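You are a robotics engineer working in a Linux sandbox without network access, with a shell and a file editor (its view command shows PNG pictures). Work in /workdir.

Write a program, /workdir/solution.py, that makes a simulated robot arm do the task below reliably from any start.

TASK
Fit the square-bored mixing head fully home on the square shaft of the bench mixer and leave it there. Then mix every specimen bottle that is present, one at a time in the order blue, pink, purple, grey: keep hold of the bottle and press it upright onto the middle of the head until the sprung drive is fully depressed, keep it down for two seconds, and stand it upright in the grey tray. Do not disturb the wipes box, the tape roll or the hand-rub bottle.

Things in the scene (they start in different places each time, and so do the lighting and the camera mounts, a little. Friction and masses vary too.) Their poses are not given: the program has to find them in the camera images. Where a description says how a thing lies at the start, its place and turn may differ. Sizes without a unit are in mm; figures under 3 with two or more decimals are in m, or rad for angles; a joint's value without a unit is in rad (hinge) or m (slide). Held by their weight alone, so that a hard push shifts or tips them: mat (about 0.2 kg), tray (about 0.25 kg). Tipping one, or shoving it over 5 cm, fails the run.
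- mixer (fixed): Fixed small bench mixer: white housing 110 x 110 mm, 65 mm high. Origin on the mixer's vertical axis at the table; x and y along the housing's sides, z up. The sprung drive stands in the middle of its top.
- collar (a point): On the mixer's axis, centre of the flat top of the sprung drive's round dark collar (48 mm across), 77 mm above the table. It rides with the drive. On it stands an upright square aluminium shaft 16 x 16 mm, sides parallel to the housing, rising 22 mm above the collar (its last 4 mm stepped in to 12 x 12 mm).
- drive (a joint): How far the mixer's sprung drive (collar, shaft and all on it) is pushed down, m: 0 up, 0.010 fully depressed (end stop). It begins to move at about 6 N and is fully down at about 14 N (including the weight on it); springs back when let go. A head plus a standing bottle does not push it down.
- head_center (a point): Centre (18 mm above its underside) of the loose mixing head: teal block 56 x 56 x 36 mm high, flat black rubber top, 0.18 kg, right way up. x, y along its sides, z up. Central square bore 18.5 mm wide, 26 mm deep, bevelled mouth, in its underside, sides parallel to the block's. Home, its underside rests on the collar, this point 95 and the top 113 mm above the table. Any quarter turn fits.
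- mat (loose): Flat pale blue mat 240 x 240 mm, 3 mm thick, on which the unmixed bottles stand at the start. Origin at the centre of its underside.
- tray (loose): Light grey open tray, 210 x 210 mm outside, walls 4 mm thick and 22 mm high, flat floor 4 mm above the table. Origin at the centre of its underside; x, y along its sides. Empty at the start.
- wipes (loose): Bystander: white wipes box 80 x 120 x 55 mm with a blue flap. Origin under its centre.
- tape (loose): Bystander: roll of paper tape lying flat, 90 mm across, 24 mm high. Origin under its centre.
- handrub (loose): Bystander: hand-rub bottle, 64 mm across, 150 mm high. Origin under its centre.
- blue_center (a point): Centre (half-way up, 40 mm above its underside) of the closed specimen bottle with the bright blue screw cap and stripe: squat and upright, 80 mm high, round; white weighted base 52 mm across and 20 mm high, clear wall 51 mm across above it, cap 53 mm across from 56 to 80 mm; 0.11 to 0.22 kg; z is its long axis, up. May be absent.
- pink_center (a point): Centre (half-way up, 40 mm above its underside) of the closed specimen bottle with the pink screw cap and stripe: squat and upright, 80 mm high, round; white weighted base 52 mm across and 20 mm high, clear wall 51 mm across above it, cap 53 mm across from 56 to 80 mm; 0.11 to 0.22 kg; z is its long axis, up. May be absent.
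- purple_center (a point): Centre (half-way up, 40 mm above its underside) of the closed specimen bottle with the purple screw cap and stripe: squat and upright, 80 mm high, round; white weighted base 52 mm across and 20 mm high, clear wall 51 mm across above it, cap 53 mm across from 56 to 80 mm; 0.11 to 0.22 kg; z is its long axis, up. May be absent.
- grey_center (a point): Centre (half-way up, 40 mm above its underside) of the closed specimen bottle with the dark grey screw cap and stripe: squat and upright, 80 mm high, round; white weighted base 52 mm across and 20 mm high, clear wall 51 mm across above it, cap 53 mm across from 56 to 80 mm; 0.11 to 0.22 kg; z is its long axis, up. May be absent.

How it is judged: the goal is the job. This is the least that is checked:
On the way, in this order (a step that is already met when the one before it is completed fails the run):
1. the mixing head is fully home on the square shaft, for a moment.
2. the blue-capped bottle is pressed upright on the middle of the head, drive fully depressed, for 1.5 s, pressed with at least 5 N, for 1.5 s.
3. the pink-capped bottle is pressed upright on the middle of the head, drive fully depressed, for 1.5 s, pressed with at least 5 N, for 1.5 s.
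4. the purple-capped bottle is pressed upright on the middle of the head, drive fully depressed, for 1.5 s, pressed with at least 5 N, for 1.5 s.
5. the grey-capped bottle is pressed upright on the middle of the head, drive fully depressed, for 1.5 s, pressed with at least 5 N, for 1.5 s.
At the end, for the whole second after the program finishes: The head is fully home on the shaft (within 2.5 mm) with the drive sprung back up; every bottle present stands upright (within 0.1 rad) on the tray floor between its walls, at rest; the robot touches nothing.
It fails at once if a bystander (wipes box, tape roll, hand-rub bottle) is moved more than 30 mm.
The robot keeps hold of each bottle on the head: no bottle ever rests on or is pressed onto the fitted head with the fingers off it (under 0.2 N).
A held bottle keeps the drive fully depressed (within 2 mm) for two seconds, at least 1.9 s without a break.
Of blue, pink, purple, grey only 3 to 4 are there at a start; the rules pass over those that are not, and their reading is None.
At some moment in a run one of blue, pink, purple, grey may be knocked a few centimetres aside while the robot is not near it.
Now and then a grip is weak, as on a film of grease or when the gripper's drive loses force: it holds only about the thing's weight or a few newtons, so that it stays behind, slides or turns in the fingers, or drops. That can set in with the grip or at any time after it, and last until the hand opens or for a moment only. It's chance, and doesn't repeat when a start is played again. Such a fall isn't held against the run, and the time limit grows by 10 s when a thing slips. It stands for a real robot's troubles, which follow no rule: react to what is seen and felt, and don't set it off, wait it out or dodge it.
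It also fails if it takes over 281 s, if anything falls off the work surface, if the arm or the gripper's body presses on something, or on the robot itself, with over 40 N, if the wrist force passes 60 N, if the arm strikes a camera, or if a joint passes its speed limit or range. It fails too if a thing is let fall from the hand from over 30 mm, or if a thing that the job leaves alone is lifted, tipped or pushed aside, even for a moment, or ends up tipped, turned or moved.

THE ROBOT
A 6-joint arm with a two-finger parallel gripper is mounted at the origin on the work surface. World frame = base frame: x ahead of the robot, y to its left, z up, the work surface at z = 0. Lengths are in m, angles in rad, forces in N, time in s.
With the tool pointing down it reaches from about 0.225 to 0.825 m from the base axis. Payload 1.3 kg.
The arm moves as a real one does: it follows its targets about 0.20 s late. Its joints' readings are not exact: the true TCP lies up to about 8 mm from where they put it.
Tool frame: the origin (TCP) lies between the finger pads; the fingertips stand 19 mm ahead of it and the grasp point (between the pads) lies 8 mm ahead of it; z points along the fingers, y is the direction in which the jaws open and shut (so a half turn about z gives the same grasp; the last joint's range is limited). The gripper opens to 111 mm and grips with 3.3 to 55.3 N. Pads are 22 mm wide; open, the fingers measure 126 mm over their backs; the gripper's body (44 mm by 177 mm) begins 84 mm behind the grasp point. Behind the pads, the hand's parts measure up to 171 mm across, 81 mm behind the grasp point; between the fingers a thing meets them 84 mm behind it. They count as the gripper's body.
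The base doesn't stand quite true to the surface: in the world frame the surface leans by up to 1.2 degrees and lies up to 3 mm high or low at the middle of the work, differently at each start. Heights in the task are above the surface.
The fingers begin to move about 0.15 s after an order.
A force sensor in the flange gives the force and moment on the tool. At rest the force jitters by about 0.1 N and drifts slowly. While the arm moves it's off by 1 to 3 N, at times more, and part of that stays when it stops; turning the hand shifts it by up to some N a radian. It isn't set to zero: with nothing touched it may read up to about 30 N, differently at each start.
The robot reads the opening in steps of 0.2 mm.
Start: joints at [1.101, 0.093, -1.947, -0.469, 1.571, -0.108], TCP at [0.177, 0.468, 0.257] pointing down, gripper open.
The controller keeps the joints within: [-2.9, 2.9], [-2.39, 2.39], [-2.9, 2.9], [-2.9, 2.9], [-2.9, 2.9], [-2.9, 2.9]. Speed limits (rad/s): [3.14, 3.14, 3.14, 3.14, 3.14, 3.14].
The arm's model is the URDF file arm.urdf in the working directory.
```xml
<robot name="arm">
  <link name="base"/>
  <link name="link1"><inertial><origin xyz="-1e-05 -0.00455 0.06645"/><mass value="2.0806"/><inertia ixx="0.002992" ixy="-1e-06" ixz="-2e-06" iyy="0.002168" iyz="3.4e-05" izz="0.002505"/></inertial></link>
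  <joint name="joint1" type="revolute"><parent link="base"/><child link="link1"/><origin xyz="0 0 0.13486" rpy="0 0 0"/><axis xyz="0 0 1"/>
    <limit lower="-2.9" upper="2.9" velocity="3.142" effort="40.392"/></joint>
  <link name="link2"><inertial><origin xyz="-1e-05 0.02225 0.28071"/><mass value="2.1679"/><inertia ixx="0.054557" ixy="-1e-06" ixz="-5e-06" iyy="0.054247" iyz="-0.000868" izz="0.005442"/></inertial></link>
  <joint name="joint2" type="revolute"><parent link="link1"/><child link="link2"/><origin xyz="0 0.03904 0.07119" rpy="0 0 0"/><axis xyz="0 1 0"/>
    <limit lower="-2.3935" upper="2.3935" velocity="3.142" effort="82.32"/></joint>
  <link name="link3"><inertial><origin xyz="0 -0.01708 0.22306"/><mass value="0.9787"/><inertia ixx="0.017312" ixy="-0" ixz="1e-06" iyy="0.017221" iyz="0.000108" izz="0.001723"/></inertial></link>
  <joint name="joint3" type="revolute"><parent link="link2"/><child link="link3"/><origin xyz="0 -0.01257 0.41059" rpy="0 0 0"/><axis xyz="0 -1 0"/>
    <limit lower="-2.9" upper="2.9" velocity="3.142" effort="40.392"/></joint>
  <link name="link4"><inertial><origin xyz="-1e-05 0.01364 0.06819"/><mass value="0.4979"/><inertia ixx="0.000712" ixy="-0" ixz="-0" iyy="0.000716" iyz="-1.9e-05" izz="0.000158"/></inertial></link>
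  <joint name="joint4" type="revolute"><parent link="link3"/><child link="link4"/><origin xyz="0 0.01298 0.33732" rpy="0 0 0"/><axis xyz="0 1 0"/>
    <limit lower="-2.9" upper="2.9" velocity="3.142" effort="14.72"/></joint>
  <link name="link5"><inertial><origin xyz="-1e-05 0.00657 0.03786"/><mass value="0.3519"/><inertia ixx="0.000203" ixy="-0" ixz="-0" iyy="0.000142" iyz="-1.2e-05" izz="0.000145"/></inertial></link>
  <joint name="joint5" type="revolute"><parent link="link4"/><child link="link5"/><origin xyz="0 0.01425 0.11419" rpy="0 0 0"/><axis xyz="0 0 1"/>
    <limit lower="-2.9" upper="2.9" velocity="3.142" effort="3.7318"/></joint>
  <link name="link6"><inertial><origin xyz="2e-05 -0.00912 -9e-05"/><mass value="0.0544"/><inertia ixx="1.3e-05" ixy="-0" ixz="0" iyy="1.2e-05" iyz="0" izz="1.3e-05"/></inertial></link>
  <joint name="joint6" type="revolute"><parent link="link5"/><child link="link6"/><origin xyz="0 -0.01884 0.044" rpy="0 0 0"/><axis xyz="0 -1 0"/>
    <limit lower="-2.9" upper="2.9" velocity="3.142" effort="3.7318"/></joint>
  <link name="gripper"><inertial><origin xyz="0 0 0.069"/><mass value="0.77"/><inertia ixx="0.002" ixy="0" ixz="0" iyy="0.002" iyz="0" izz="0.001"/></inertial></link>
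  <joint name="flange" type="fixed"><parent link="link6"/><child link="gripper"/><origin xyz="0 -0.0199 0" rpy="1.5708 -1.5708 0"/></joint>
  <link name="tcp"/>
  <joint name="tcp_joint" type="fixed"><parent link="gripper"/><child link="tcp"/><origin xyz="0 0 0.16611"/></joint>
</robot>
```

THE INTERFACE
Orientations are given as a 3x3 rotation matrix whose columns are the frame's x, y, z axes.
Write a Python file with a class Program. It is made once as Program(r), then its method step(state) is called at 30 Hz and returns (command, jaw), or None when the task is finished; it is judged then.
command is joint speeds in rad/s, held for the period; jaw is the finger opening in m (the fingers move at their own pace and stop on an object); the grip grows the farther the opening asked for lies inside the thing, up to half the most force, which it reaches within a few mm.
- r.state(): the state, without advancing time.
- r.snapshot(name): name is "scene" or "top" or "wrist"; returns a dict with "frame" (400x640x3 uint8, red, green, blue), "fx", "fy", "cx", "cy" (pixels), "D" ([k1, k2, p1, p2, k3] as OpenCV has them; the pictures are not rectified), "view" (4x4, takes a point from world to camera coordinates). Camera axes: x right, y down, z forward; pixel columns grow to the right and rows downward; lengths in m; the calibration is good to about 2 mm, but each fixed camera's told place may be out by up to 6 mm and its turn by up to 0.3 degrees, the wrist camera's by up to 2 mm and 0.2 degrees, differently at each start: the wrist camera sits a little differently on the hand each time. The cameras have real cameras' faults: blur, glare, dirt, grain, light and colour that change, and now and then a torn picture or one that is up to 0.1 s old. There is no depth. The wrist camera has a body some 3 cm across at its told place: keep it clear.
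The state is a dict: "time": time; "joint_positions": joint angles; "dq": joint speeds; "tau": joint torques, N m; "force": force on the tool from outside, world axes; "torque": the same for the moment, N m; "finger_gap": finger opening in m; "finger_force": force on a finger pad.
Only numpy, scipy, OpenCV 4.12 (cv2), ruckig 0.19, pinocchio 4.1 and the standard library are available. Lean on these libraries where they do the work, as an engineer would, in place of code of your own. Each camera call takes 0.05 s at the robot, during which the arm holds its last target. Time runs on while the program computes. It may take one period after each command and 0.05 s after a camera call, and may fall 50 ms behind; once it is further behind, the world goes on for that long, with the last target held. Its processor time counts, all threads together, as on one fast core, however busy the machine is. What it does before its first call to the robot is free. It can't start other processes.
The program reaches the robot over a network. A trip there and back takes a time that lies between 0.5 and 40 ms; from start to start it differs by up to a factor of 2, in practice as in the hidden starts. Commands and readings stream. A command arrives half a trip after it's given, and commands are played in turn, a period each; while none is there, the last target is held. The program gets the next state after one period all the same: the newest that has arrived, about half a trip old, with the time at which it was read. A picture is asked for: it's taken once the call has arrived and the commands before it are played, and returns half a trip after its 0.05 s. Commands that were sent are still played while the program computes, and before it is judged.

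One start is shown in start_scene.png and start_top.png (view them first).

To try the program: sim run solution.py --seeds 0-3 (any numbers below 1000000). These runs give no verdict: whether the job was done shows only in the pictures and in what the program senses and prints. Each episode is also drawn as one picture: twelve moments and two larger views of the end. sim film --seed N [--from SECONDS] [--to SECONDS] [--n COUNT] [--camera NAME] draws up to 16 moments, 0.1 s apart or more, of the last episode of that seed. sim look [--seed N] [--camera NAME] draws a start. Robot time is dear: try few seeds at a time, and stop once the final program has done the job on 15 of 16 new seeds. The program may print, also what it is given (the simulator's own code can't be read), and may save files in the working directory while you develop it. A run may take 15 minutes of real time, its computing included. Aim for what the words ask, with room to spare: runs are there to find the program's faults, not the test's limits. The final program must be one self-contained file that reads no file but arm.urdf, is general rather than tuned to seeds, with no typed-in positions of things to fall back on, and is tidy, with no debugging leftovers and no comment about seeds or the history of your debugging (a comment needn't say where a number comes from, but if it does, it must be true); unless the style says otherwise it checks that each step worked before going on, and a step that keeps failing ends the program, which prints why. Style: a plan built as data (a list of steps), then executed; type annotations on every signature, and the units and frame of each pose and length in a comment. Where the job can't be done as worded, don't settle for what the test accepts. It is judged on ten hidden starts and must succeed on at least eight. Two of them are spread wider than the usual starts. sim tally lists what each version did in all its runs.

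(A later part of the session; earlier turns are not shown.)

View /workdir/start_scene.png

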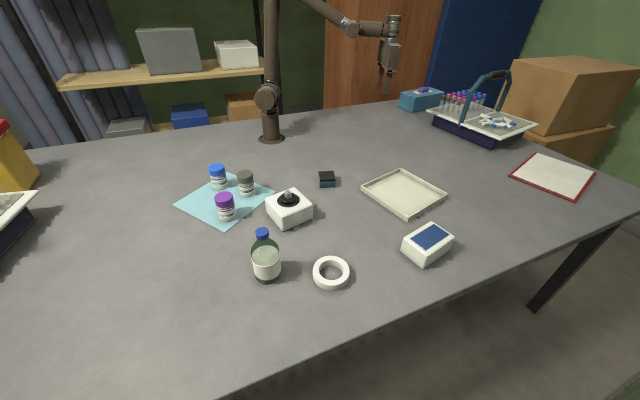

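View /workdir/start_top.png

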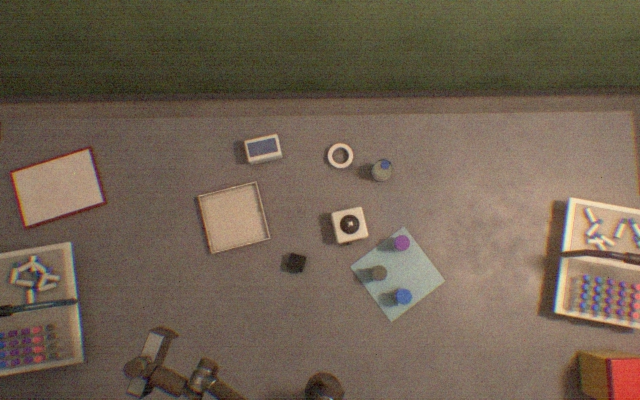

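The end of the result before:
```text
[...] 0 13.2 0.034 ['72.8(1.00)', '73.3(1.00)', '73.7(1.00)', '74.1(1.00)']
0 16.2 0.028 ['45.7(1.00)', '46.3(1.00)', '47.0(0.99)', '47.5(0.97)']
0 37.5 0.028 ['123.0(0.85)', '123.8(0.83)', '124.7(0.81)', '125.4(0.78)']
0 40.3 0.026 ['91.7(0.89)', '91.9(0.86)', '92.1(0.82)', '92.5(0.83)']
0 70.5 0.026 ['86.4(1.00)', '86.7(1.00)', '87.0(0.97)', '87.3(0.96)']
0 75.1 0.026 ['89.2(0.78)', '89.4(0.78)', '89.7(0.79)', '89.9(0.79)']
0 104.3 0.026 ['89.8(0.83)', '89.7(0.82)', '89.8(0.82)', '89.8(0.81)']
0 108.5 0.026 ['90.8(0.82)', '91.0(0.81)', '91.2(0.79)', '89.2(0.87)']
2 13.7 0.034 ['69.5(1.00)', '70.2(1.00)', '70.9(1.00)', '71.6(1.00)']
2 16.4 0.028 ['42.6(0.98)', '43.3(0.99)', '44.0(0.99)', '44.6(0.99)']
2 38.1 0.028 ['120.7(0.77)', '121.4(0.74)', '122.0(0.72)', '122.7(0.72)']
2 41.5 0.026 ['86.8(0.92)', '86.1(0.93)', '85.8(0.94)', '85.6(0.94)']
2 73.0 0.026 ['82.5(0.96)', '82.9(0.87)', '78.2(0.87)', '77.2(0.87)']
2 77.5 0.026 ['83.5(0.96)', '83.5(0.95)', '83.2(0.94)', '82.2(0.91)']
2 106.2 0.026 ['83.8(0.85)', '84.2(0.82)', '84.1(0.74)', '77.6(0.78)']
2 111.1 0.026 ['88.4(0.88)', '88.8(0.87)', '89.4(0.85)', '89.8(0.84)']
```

```bash
cd /workdir; python3 - <<'E'
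exec(open('dev/ld.py').read())
trace(0,114.6,115.6,3); trace(0,119,122.4,3); print(); trace(0,144.7,148,4)
sheet(locs(0,20,23)[:1]+locs(0,26,27)+locs(0,74,86)[:3]+locs(3,21,22.5)+locs(3,96,111)+locs(2,105,107)+locs(2,110,112))
E
```

View /workdir/m.png

```text
115.0 [571.4 200.2  82.4] [571.3 200.4  81.7] -0.000 0.000 [-0.6 -1.2 -0.6] 51.7 27.7
115.0 [571.4 200.2  87. ] [571.4 200.4  81.7] -0.001 0.000 [-0.7 -1.2 -0.5] 51.7 27.7
115.2 [571.4 200.2  98.4] [571.  200.3  82.6] -0.000 0.001 [-1.  -0.9 -1.1] 51.7 27.7
115.2 [571.4 200.2 115.8] [570.8 200.2  86.8] -0.001 0.002 [-0.5 -1.5 -0.6] 51.9 14.2
115.3 [571.4 200.2 135.7] [570.9 200.3  96.8] -0.000 0.002 [-0.7 -1.8 -1.4] 51.9 14.1
115.5 [571.4 200.2 155.7] [571.4 200.4 112.1] -0.000 0.001 [-1.  -2.3 -1. ] 51.9 14.1
115.5 [571.4 200.2 175.3] [571.7 200.4 130.2] -0.001 -0.000 [-0.9 -2.1 -0.2] 51.9 14.1
119.0 [653.9  52.8 188.9] [654.7  52.9 192.9] -0.001 -0.001 [-0.6 -1.2 -0.4] 51.9 14.1
119.1 [653.9  52.8 187.7] [654.7  52.8 191.5] -0.001 -0.002 [-0.9 -1.6  0.4] 51.9 14.1
119.2 [653.9  52.7 186.5] [654.3  52.9 189.8] -0.001 -0.001 [-0.7 -1.7  0.3] 51.9 14.1
119.3 [653.9  52.7 185.3] [654.1  52.8 188.4] -0.001 -0.000 [-0.2 -1.5 -0. ] 51.9 14.1
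119.4 [653.9  52.7 184.1] [654.   52.9 187.1] -0.001 -0.000 [-0.4 -1.  -0.3] 51.9 14.1
119.5 [653.9  52.7 182.9] [654.   52.8 185.8] -0.001 0.000 [-0.5 -1.4 -0. ] 51.9 14.1
119.6 [653.9  52.7 181.7] [654.   52.8 184.6] -0.001 0.000 [-0.8 -1.6  0.1] 51.9 14.1
119.7 [653.9  52.7 180.5] [654.   52.8 183.3] -0.001 0.000 [-0.5 -2.   0.4] 51.9 14.1
119.8 [653.9  52.7 179.3] [653.9  52.8 182.1] -0.001 0.000 [-0.4 -1.4 -0.1] 51.9 14.1
119.9 [653.9  52.7 178.1] [653.9  52.8 180.9] -0.001 0.000 [-0.7 -1.1  0.2] 51.9 14.1
120.0 [653.9  52.7 176.9] [653.9  52.8 179.7] -0.001 0.000 [-0.3 -1.3  0.2] 51.9 14.1
120.1 [653.9  52.7 175.7] [653.9  52.8 178.5] -0.001 0.000 [-0.2 -1.5  0.2] 51.9 14.1
120.2 [653.9  52.7 174.5] [653.9  52.8 177.3] -0.001 0.000 [-0.1 -1.5  0.2] 51.9 14.1
120.3 [653.9  52.7 173.3] [653.9  52.8 176.1] -0.001 0.000 [-0.4 -0.9 -0. ] 51.9 14.1
120.4 [653.9  52.7 172.1] [654.5  52.8 176. ] -0.001 -0.002 [-0.5 -0.8  1.2] 51.9 14.1
120.5 [653.9  52.7 170.9] [654.8  52.8 175.5] -0.001 -0.004 [-0.8 -1.3  2.3] 51.9 14.1
120.6 [653.9  52.7 169.7] [654.6  52.8 174. ] -0.001 -0.003 [ 0.1 -1.6  2.8] 51.9 14.1
120.7 [653.9  52.7 168.5] [654.1  52.7 172.2] -0.001 -0.000 [-0.1 -2.   2.4] 51.9 14.1
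120.8 [653.9  52.7 167.3] [653.9  52.7 171. ] -0.001 0.001 [-0.6 -1.7  3.2] 51.7 27.6
120.9 [653.9  52.7 166.1] [653.9  52.8 170.1] -0.001 0.001 [-0.9 -1.4  4. ] 51.7 27.6
121.0 [653.9  52.7 164.9] [653.9  52.8 169.2] -0.001 0.001 [-0.3 -2.2  5.3] 51.7 27.6
121.1 [653.9  52.6 163.7] [653.9  52.8 168.2] -0.001 0.001 [-0.1 -1.8  5.4] 51.7 27.6
121.2 [653.9  52.6 162.5] [653.9  52.8 167.3] -0.001 0.001 [ 0.1 -2.6  6.4] 51.7 27.6
121.3 [653.9  52.6 161.3] [653.8  52.8 166.3] -0.001 0.002 [ 1.1 -1.7  7.1] 51.7 27.6
121.4 [653.9  52.6 160.1] [653.8  52.8 165.3] -0.001 0.002 [ 1.4 -1.2  8.1] 51.7 27.6
121.5 [653.9  52.6 158.9] [653.8  52.8 164.6] -0.001 0.002 [ 1.3 -0.8  9.2] 51.7 27.6
121.6 [653.9  52.6 157.7] [653.8  52.8 163.9] -0.001 0.002 [ 1.6 -1.   9.1] 51.7 27.6
121.7 [653.9  52.6 156.5] [653.8  52.8 163.2] -0.001 0.002 [ 1.1 -1.   9.2] 51.7 27.6
121.8 [653.9  52.6 155.3] [653.9  52.8 162.5] -0.001 0.002 [ 0.8 -1.   9.4] 51.7 27.6
121.9 [653.9  52.6 155.7] [653.9  52.8 161.7] -0.001 0.002 [ 0.4 -1.2 10.1] 51.7 27.6
122.0 [653.9  52.6 157.1] [654.   52.8 161.4] -0.001 0.001 [ 0.4 -1.4 11.3] 51.7 27.6
122.1 [653.9  52.6 158.5] [654.   52.8 161.4] -0.001 0.001 [ 0.5 -1.5 11.6] 51.7 27.6
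122.2 [653.9  52.6 159.9] [653.9  52.8 161.4] -0.001 0.002 [ 0.9 -1.5 11.8] 51.7 27.6
122.3 [654.   52.6 161.4] [653.8  52.8 161.4] -0.001 0.003 [ 1.7 -1.8 11.8] 51.7 27.6

144.7 [653.9  52.8 189.3] [654.8  52.9 193.9] -0.001 -0.001 [-1.1 -1.5  0.4] 51.7 27.7
144.9 [653.9  52.8 187.7] [654.6  52.9 191.4] -0.001 -0.001 [ 0.2 -0.8  0.6] 51.7 27.6
145.0 [653.9  52.8 186.1] [654.2  52.9 189.3] -0.001 -0.000 [-0.5 -0.7  0.2] 51.7 27.7
145.1 [653.9  52.8 184.5] [654.   52.9 187.6] -0.001 0.000 [ 0.7 -1.7  0. ] 51.7 27.6
145.3 [653.9  52.8 182.9] [653.9  52.9 185.8] -0.001 0.000 [ 0.2 -0.9  0.5] 51.7 27.7
145.4 [653.9  52.8 181.3] [653.9  52.9 184.2] -0.001 0.001 [ 0.2 -0.4  0.3] 51.7 27.6
145.5 [653.9  52.8 179.7] [653.9  52.8 182.5] -0.001 0.000 [ 0.3 -0.3  1. ] 51.7 27.7
145.7 [653.9  52.8 178.1] [653.8  52.8 180.9] -0.001 0.001 [ 0.3 -0.7  0.7] 51.7 27.6
145.8 [653.9  52.8 176.5] [653.7  52.9 179.3] -0.001 0.001 [0.5 0.2 1. ] 51.7 27.7
145.9 [653.9  52.8 174.9] [653.7  52.9 177.7] -0.001 0.001 [ 0.1 -1.   1.5] 51.7 27.7
146.1 [653.9  52.8 173.3] [653.7  52.9 176.1] -0.001 0.001 [ 0.6 -0.5  1.1] 51.7 27.7
146.2 [653.9  52.8 171.7] [654.   52.9 175.5] -0.001 -0.000 [-1.  -0.4  2.9] 51.7 27.6
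146.3 [653.9  52.8 170.1] [654.1  52.9 174.5] -0.001 -0.001 [-1.3 -0.6  3.9] 51.7 27.6
146.5 [653.9  52.8 168.5] [654.1  52.9 173.2] -0.001 -0.001 [-2.2 -1.2  4.6] 51.7 27.6
146.6 [653.9  52.7 166.9] [654.1  52.9 171.9] -0.001 0.000 [-1.  -1.1  5.4] 51.7 27.6
146.7 [653.9  52.7 165.3] [654.   52.9 170.5] -0.001 0.001 [ 0.1 -1.   7.4] 51.7 27.6
146.9 [653.9  52.7 163.7] [653.9  52.9 169.1] -0.001 0.001 [ 0.6 -0.5  8.2] 51.7 27.6
147.0 [653.9  52.7 162.1] [653.9  52.9 168.3] -0.001 0.002 [ 1.1 -0.3  8.9] 51.7 27.6
147.1 [653.9  52.7 160.5] [654.   52.9 167.3] -0.001 0.002 [ 0.7 -0.5  9.9] 51.7 27.6
147.3 [653.9  52.7 158.9] [654.   52.9 166.4] -0.001 0.002 [ 0.3 -0.1 10.3] 51.7 27.6
147.4 [653.9  52.7 157.4] [654.   52.9 165.4] -0.001 0.001 [ 0.3 -0.2 11.4] 51.7 27.6
147.5 [653.9  52.7 156.2] [654.3  53.  165.3] -0.001 -0.000 [-1.4 -0.3 14.4] 51.7 27.6
147.7 [653.9  52.7 155.6] [654.4  53.  165.3] -0.001 -0.001 [-2.1 -0.4 16.3] 51.7 27.6
147.8 [653.9  52.7 155.1] [654.4  53.  165.3] -0.001 -0.001 [-2.2 -0.3 17.1] 51.7 27.6
147.9 [653.8  52.7 154.7] [654.4  53.  165.3] -0.001 -0.001 [-2.1 -0.2 17.2] 51.7 27.6
```

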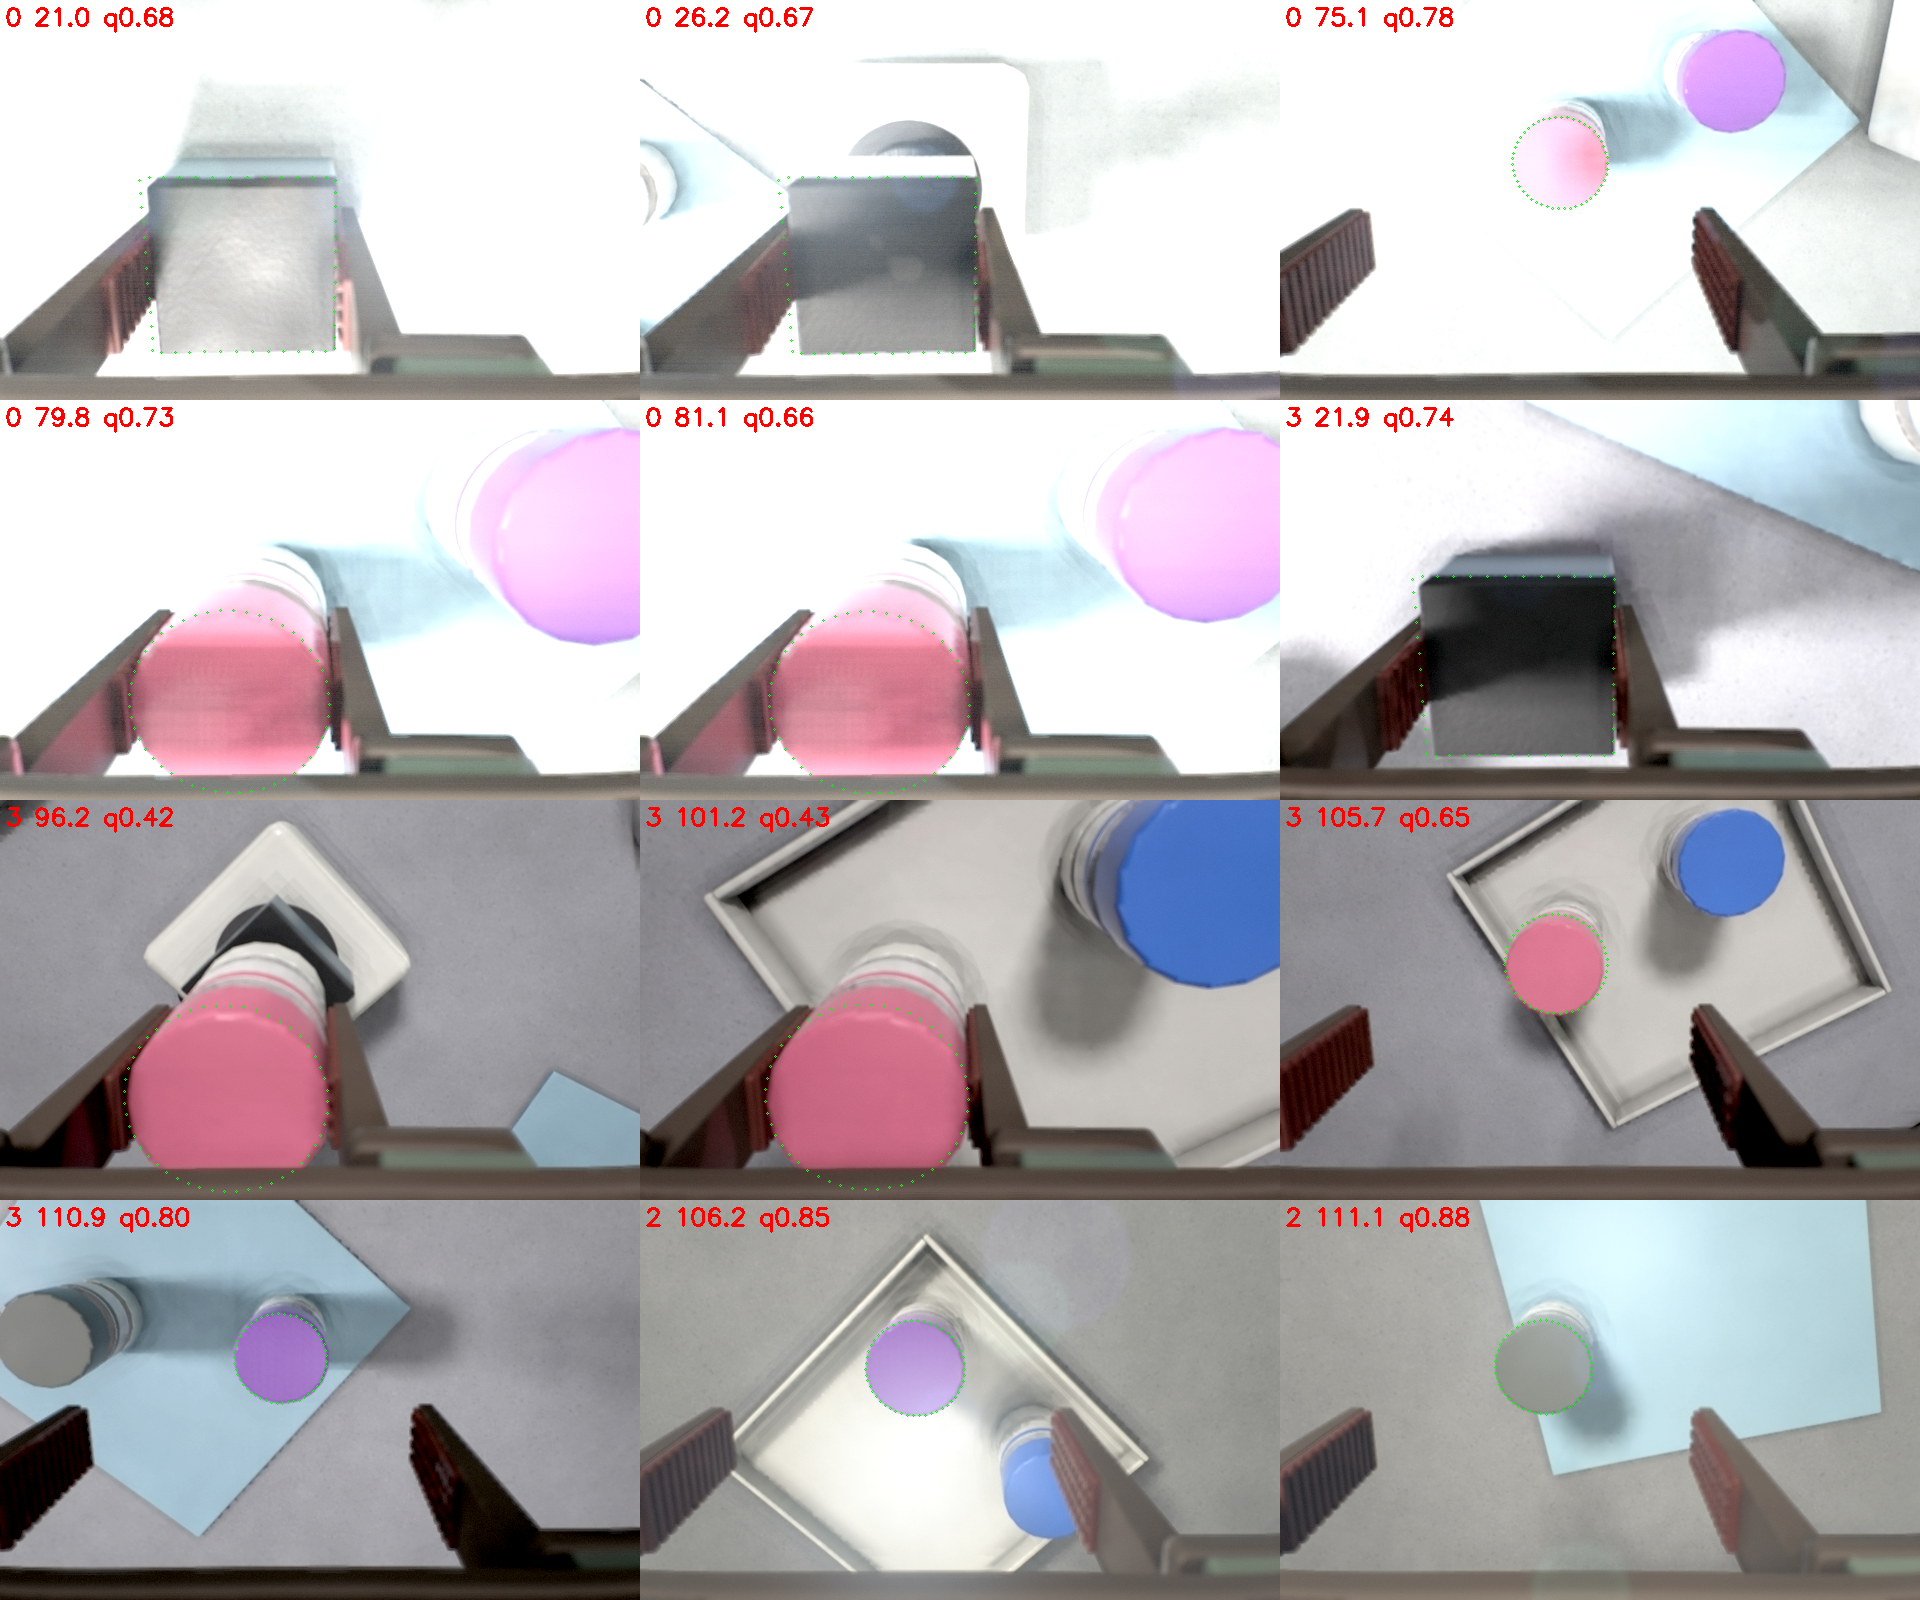

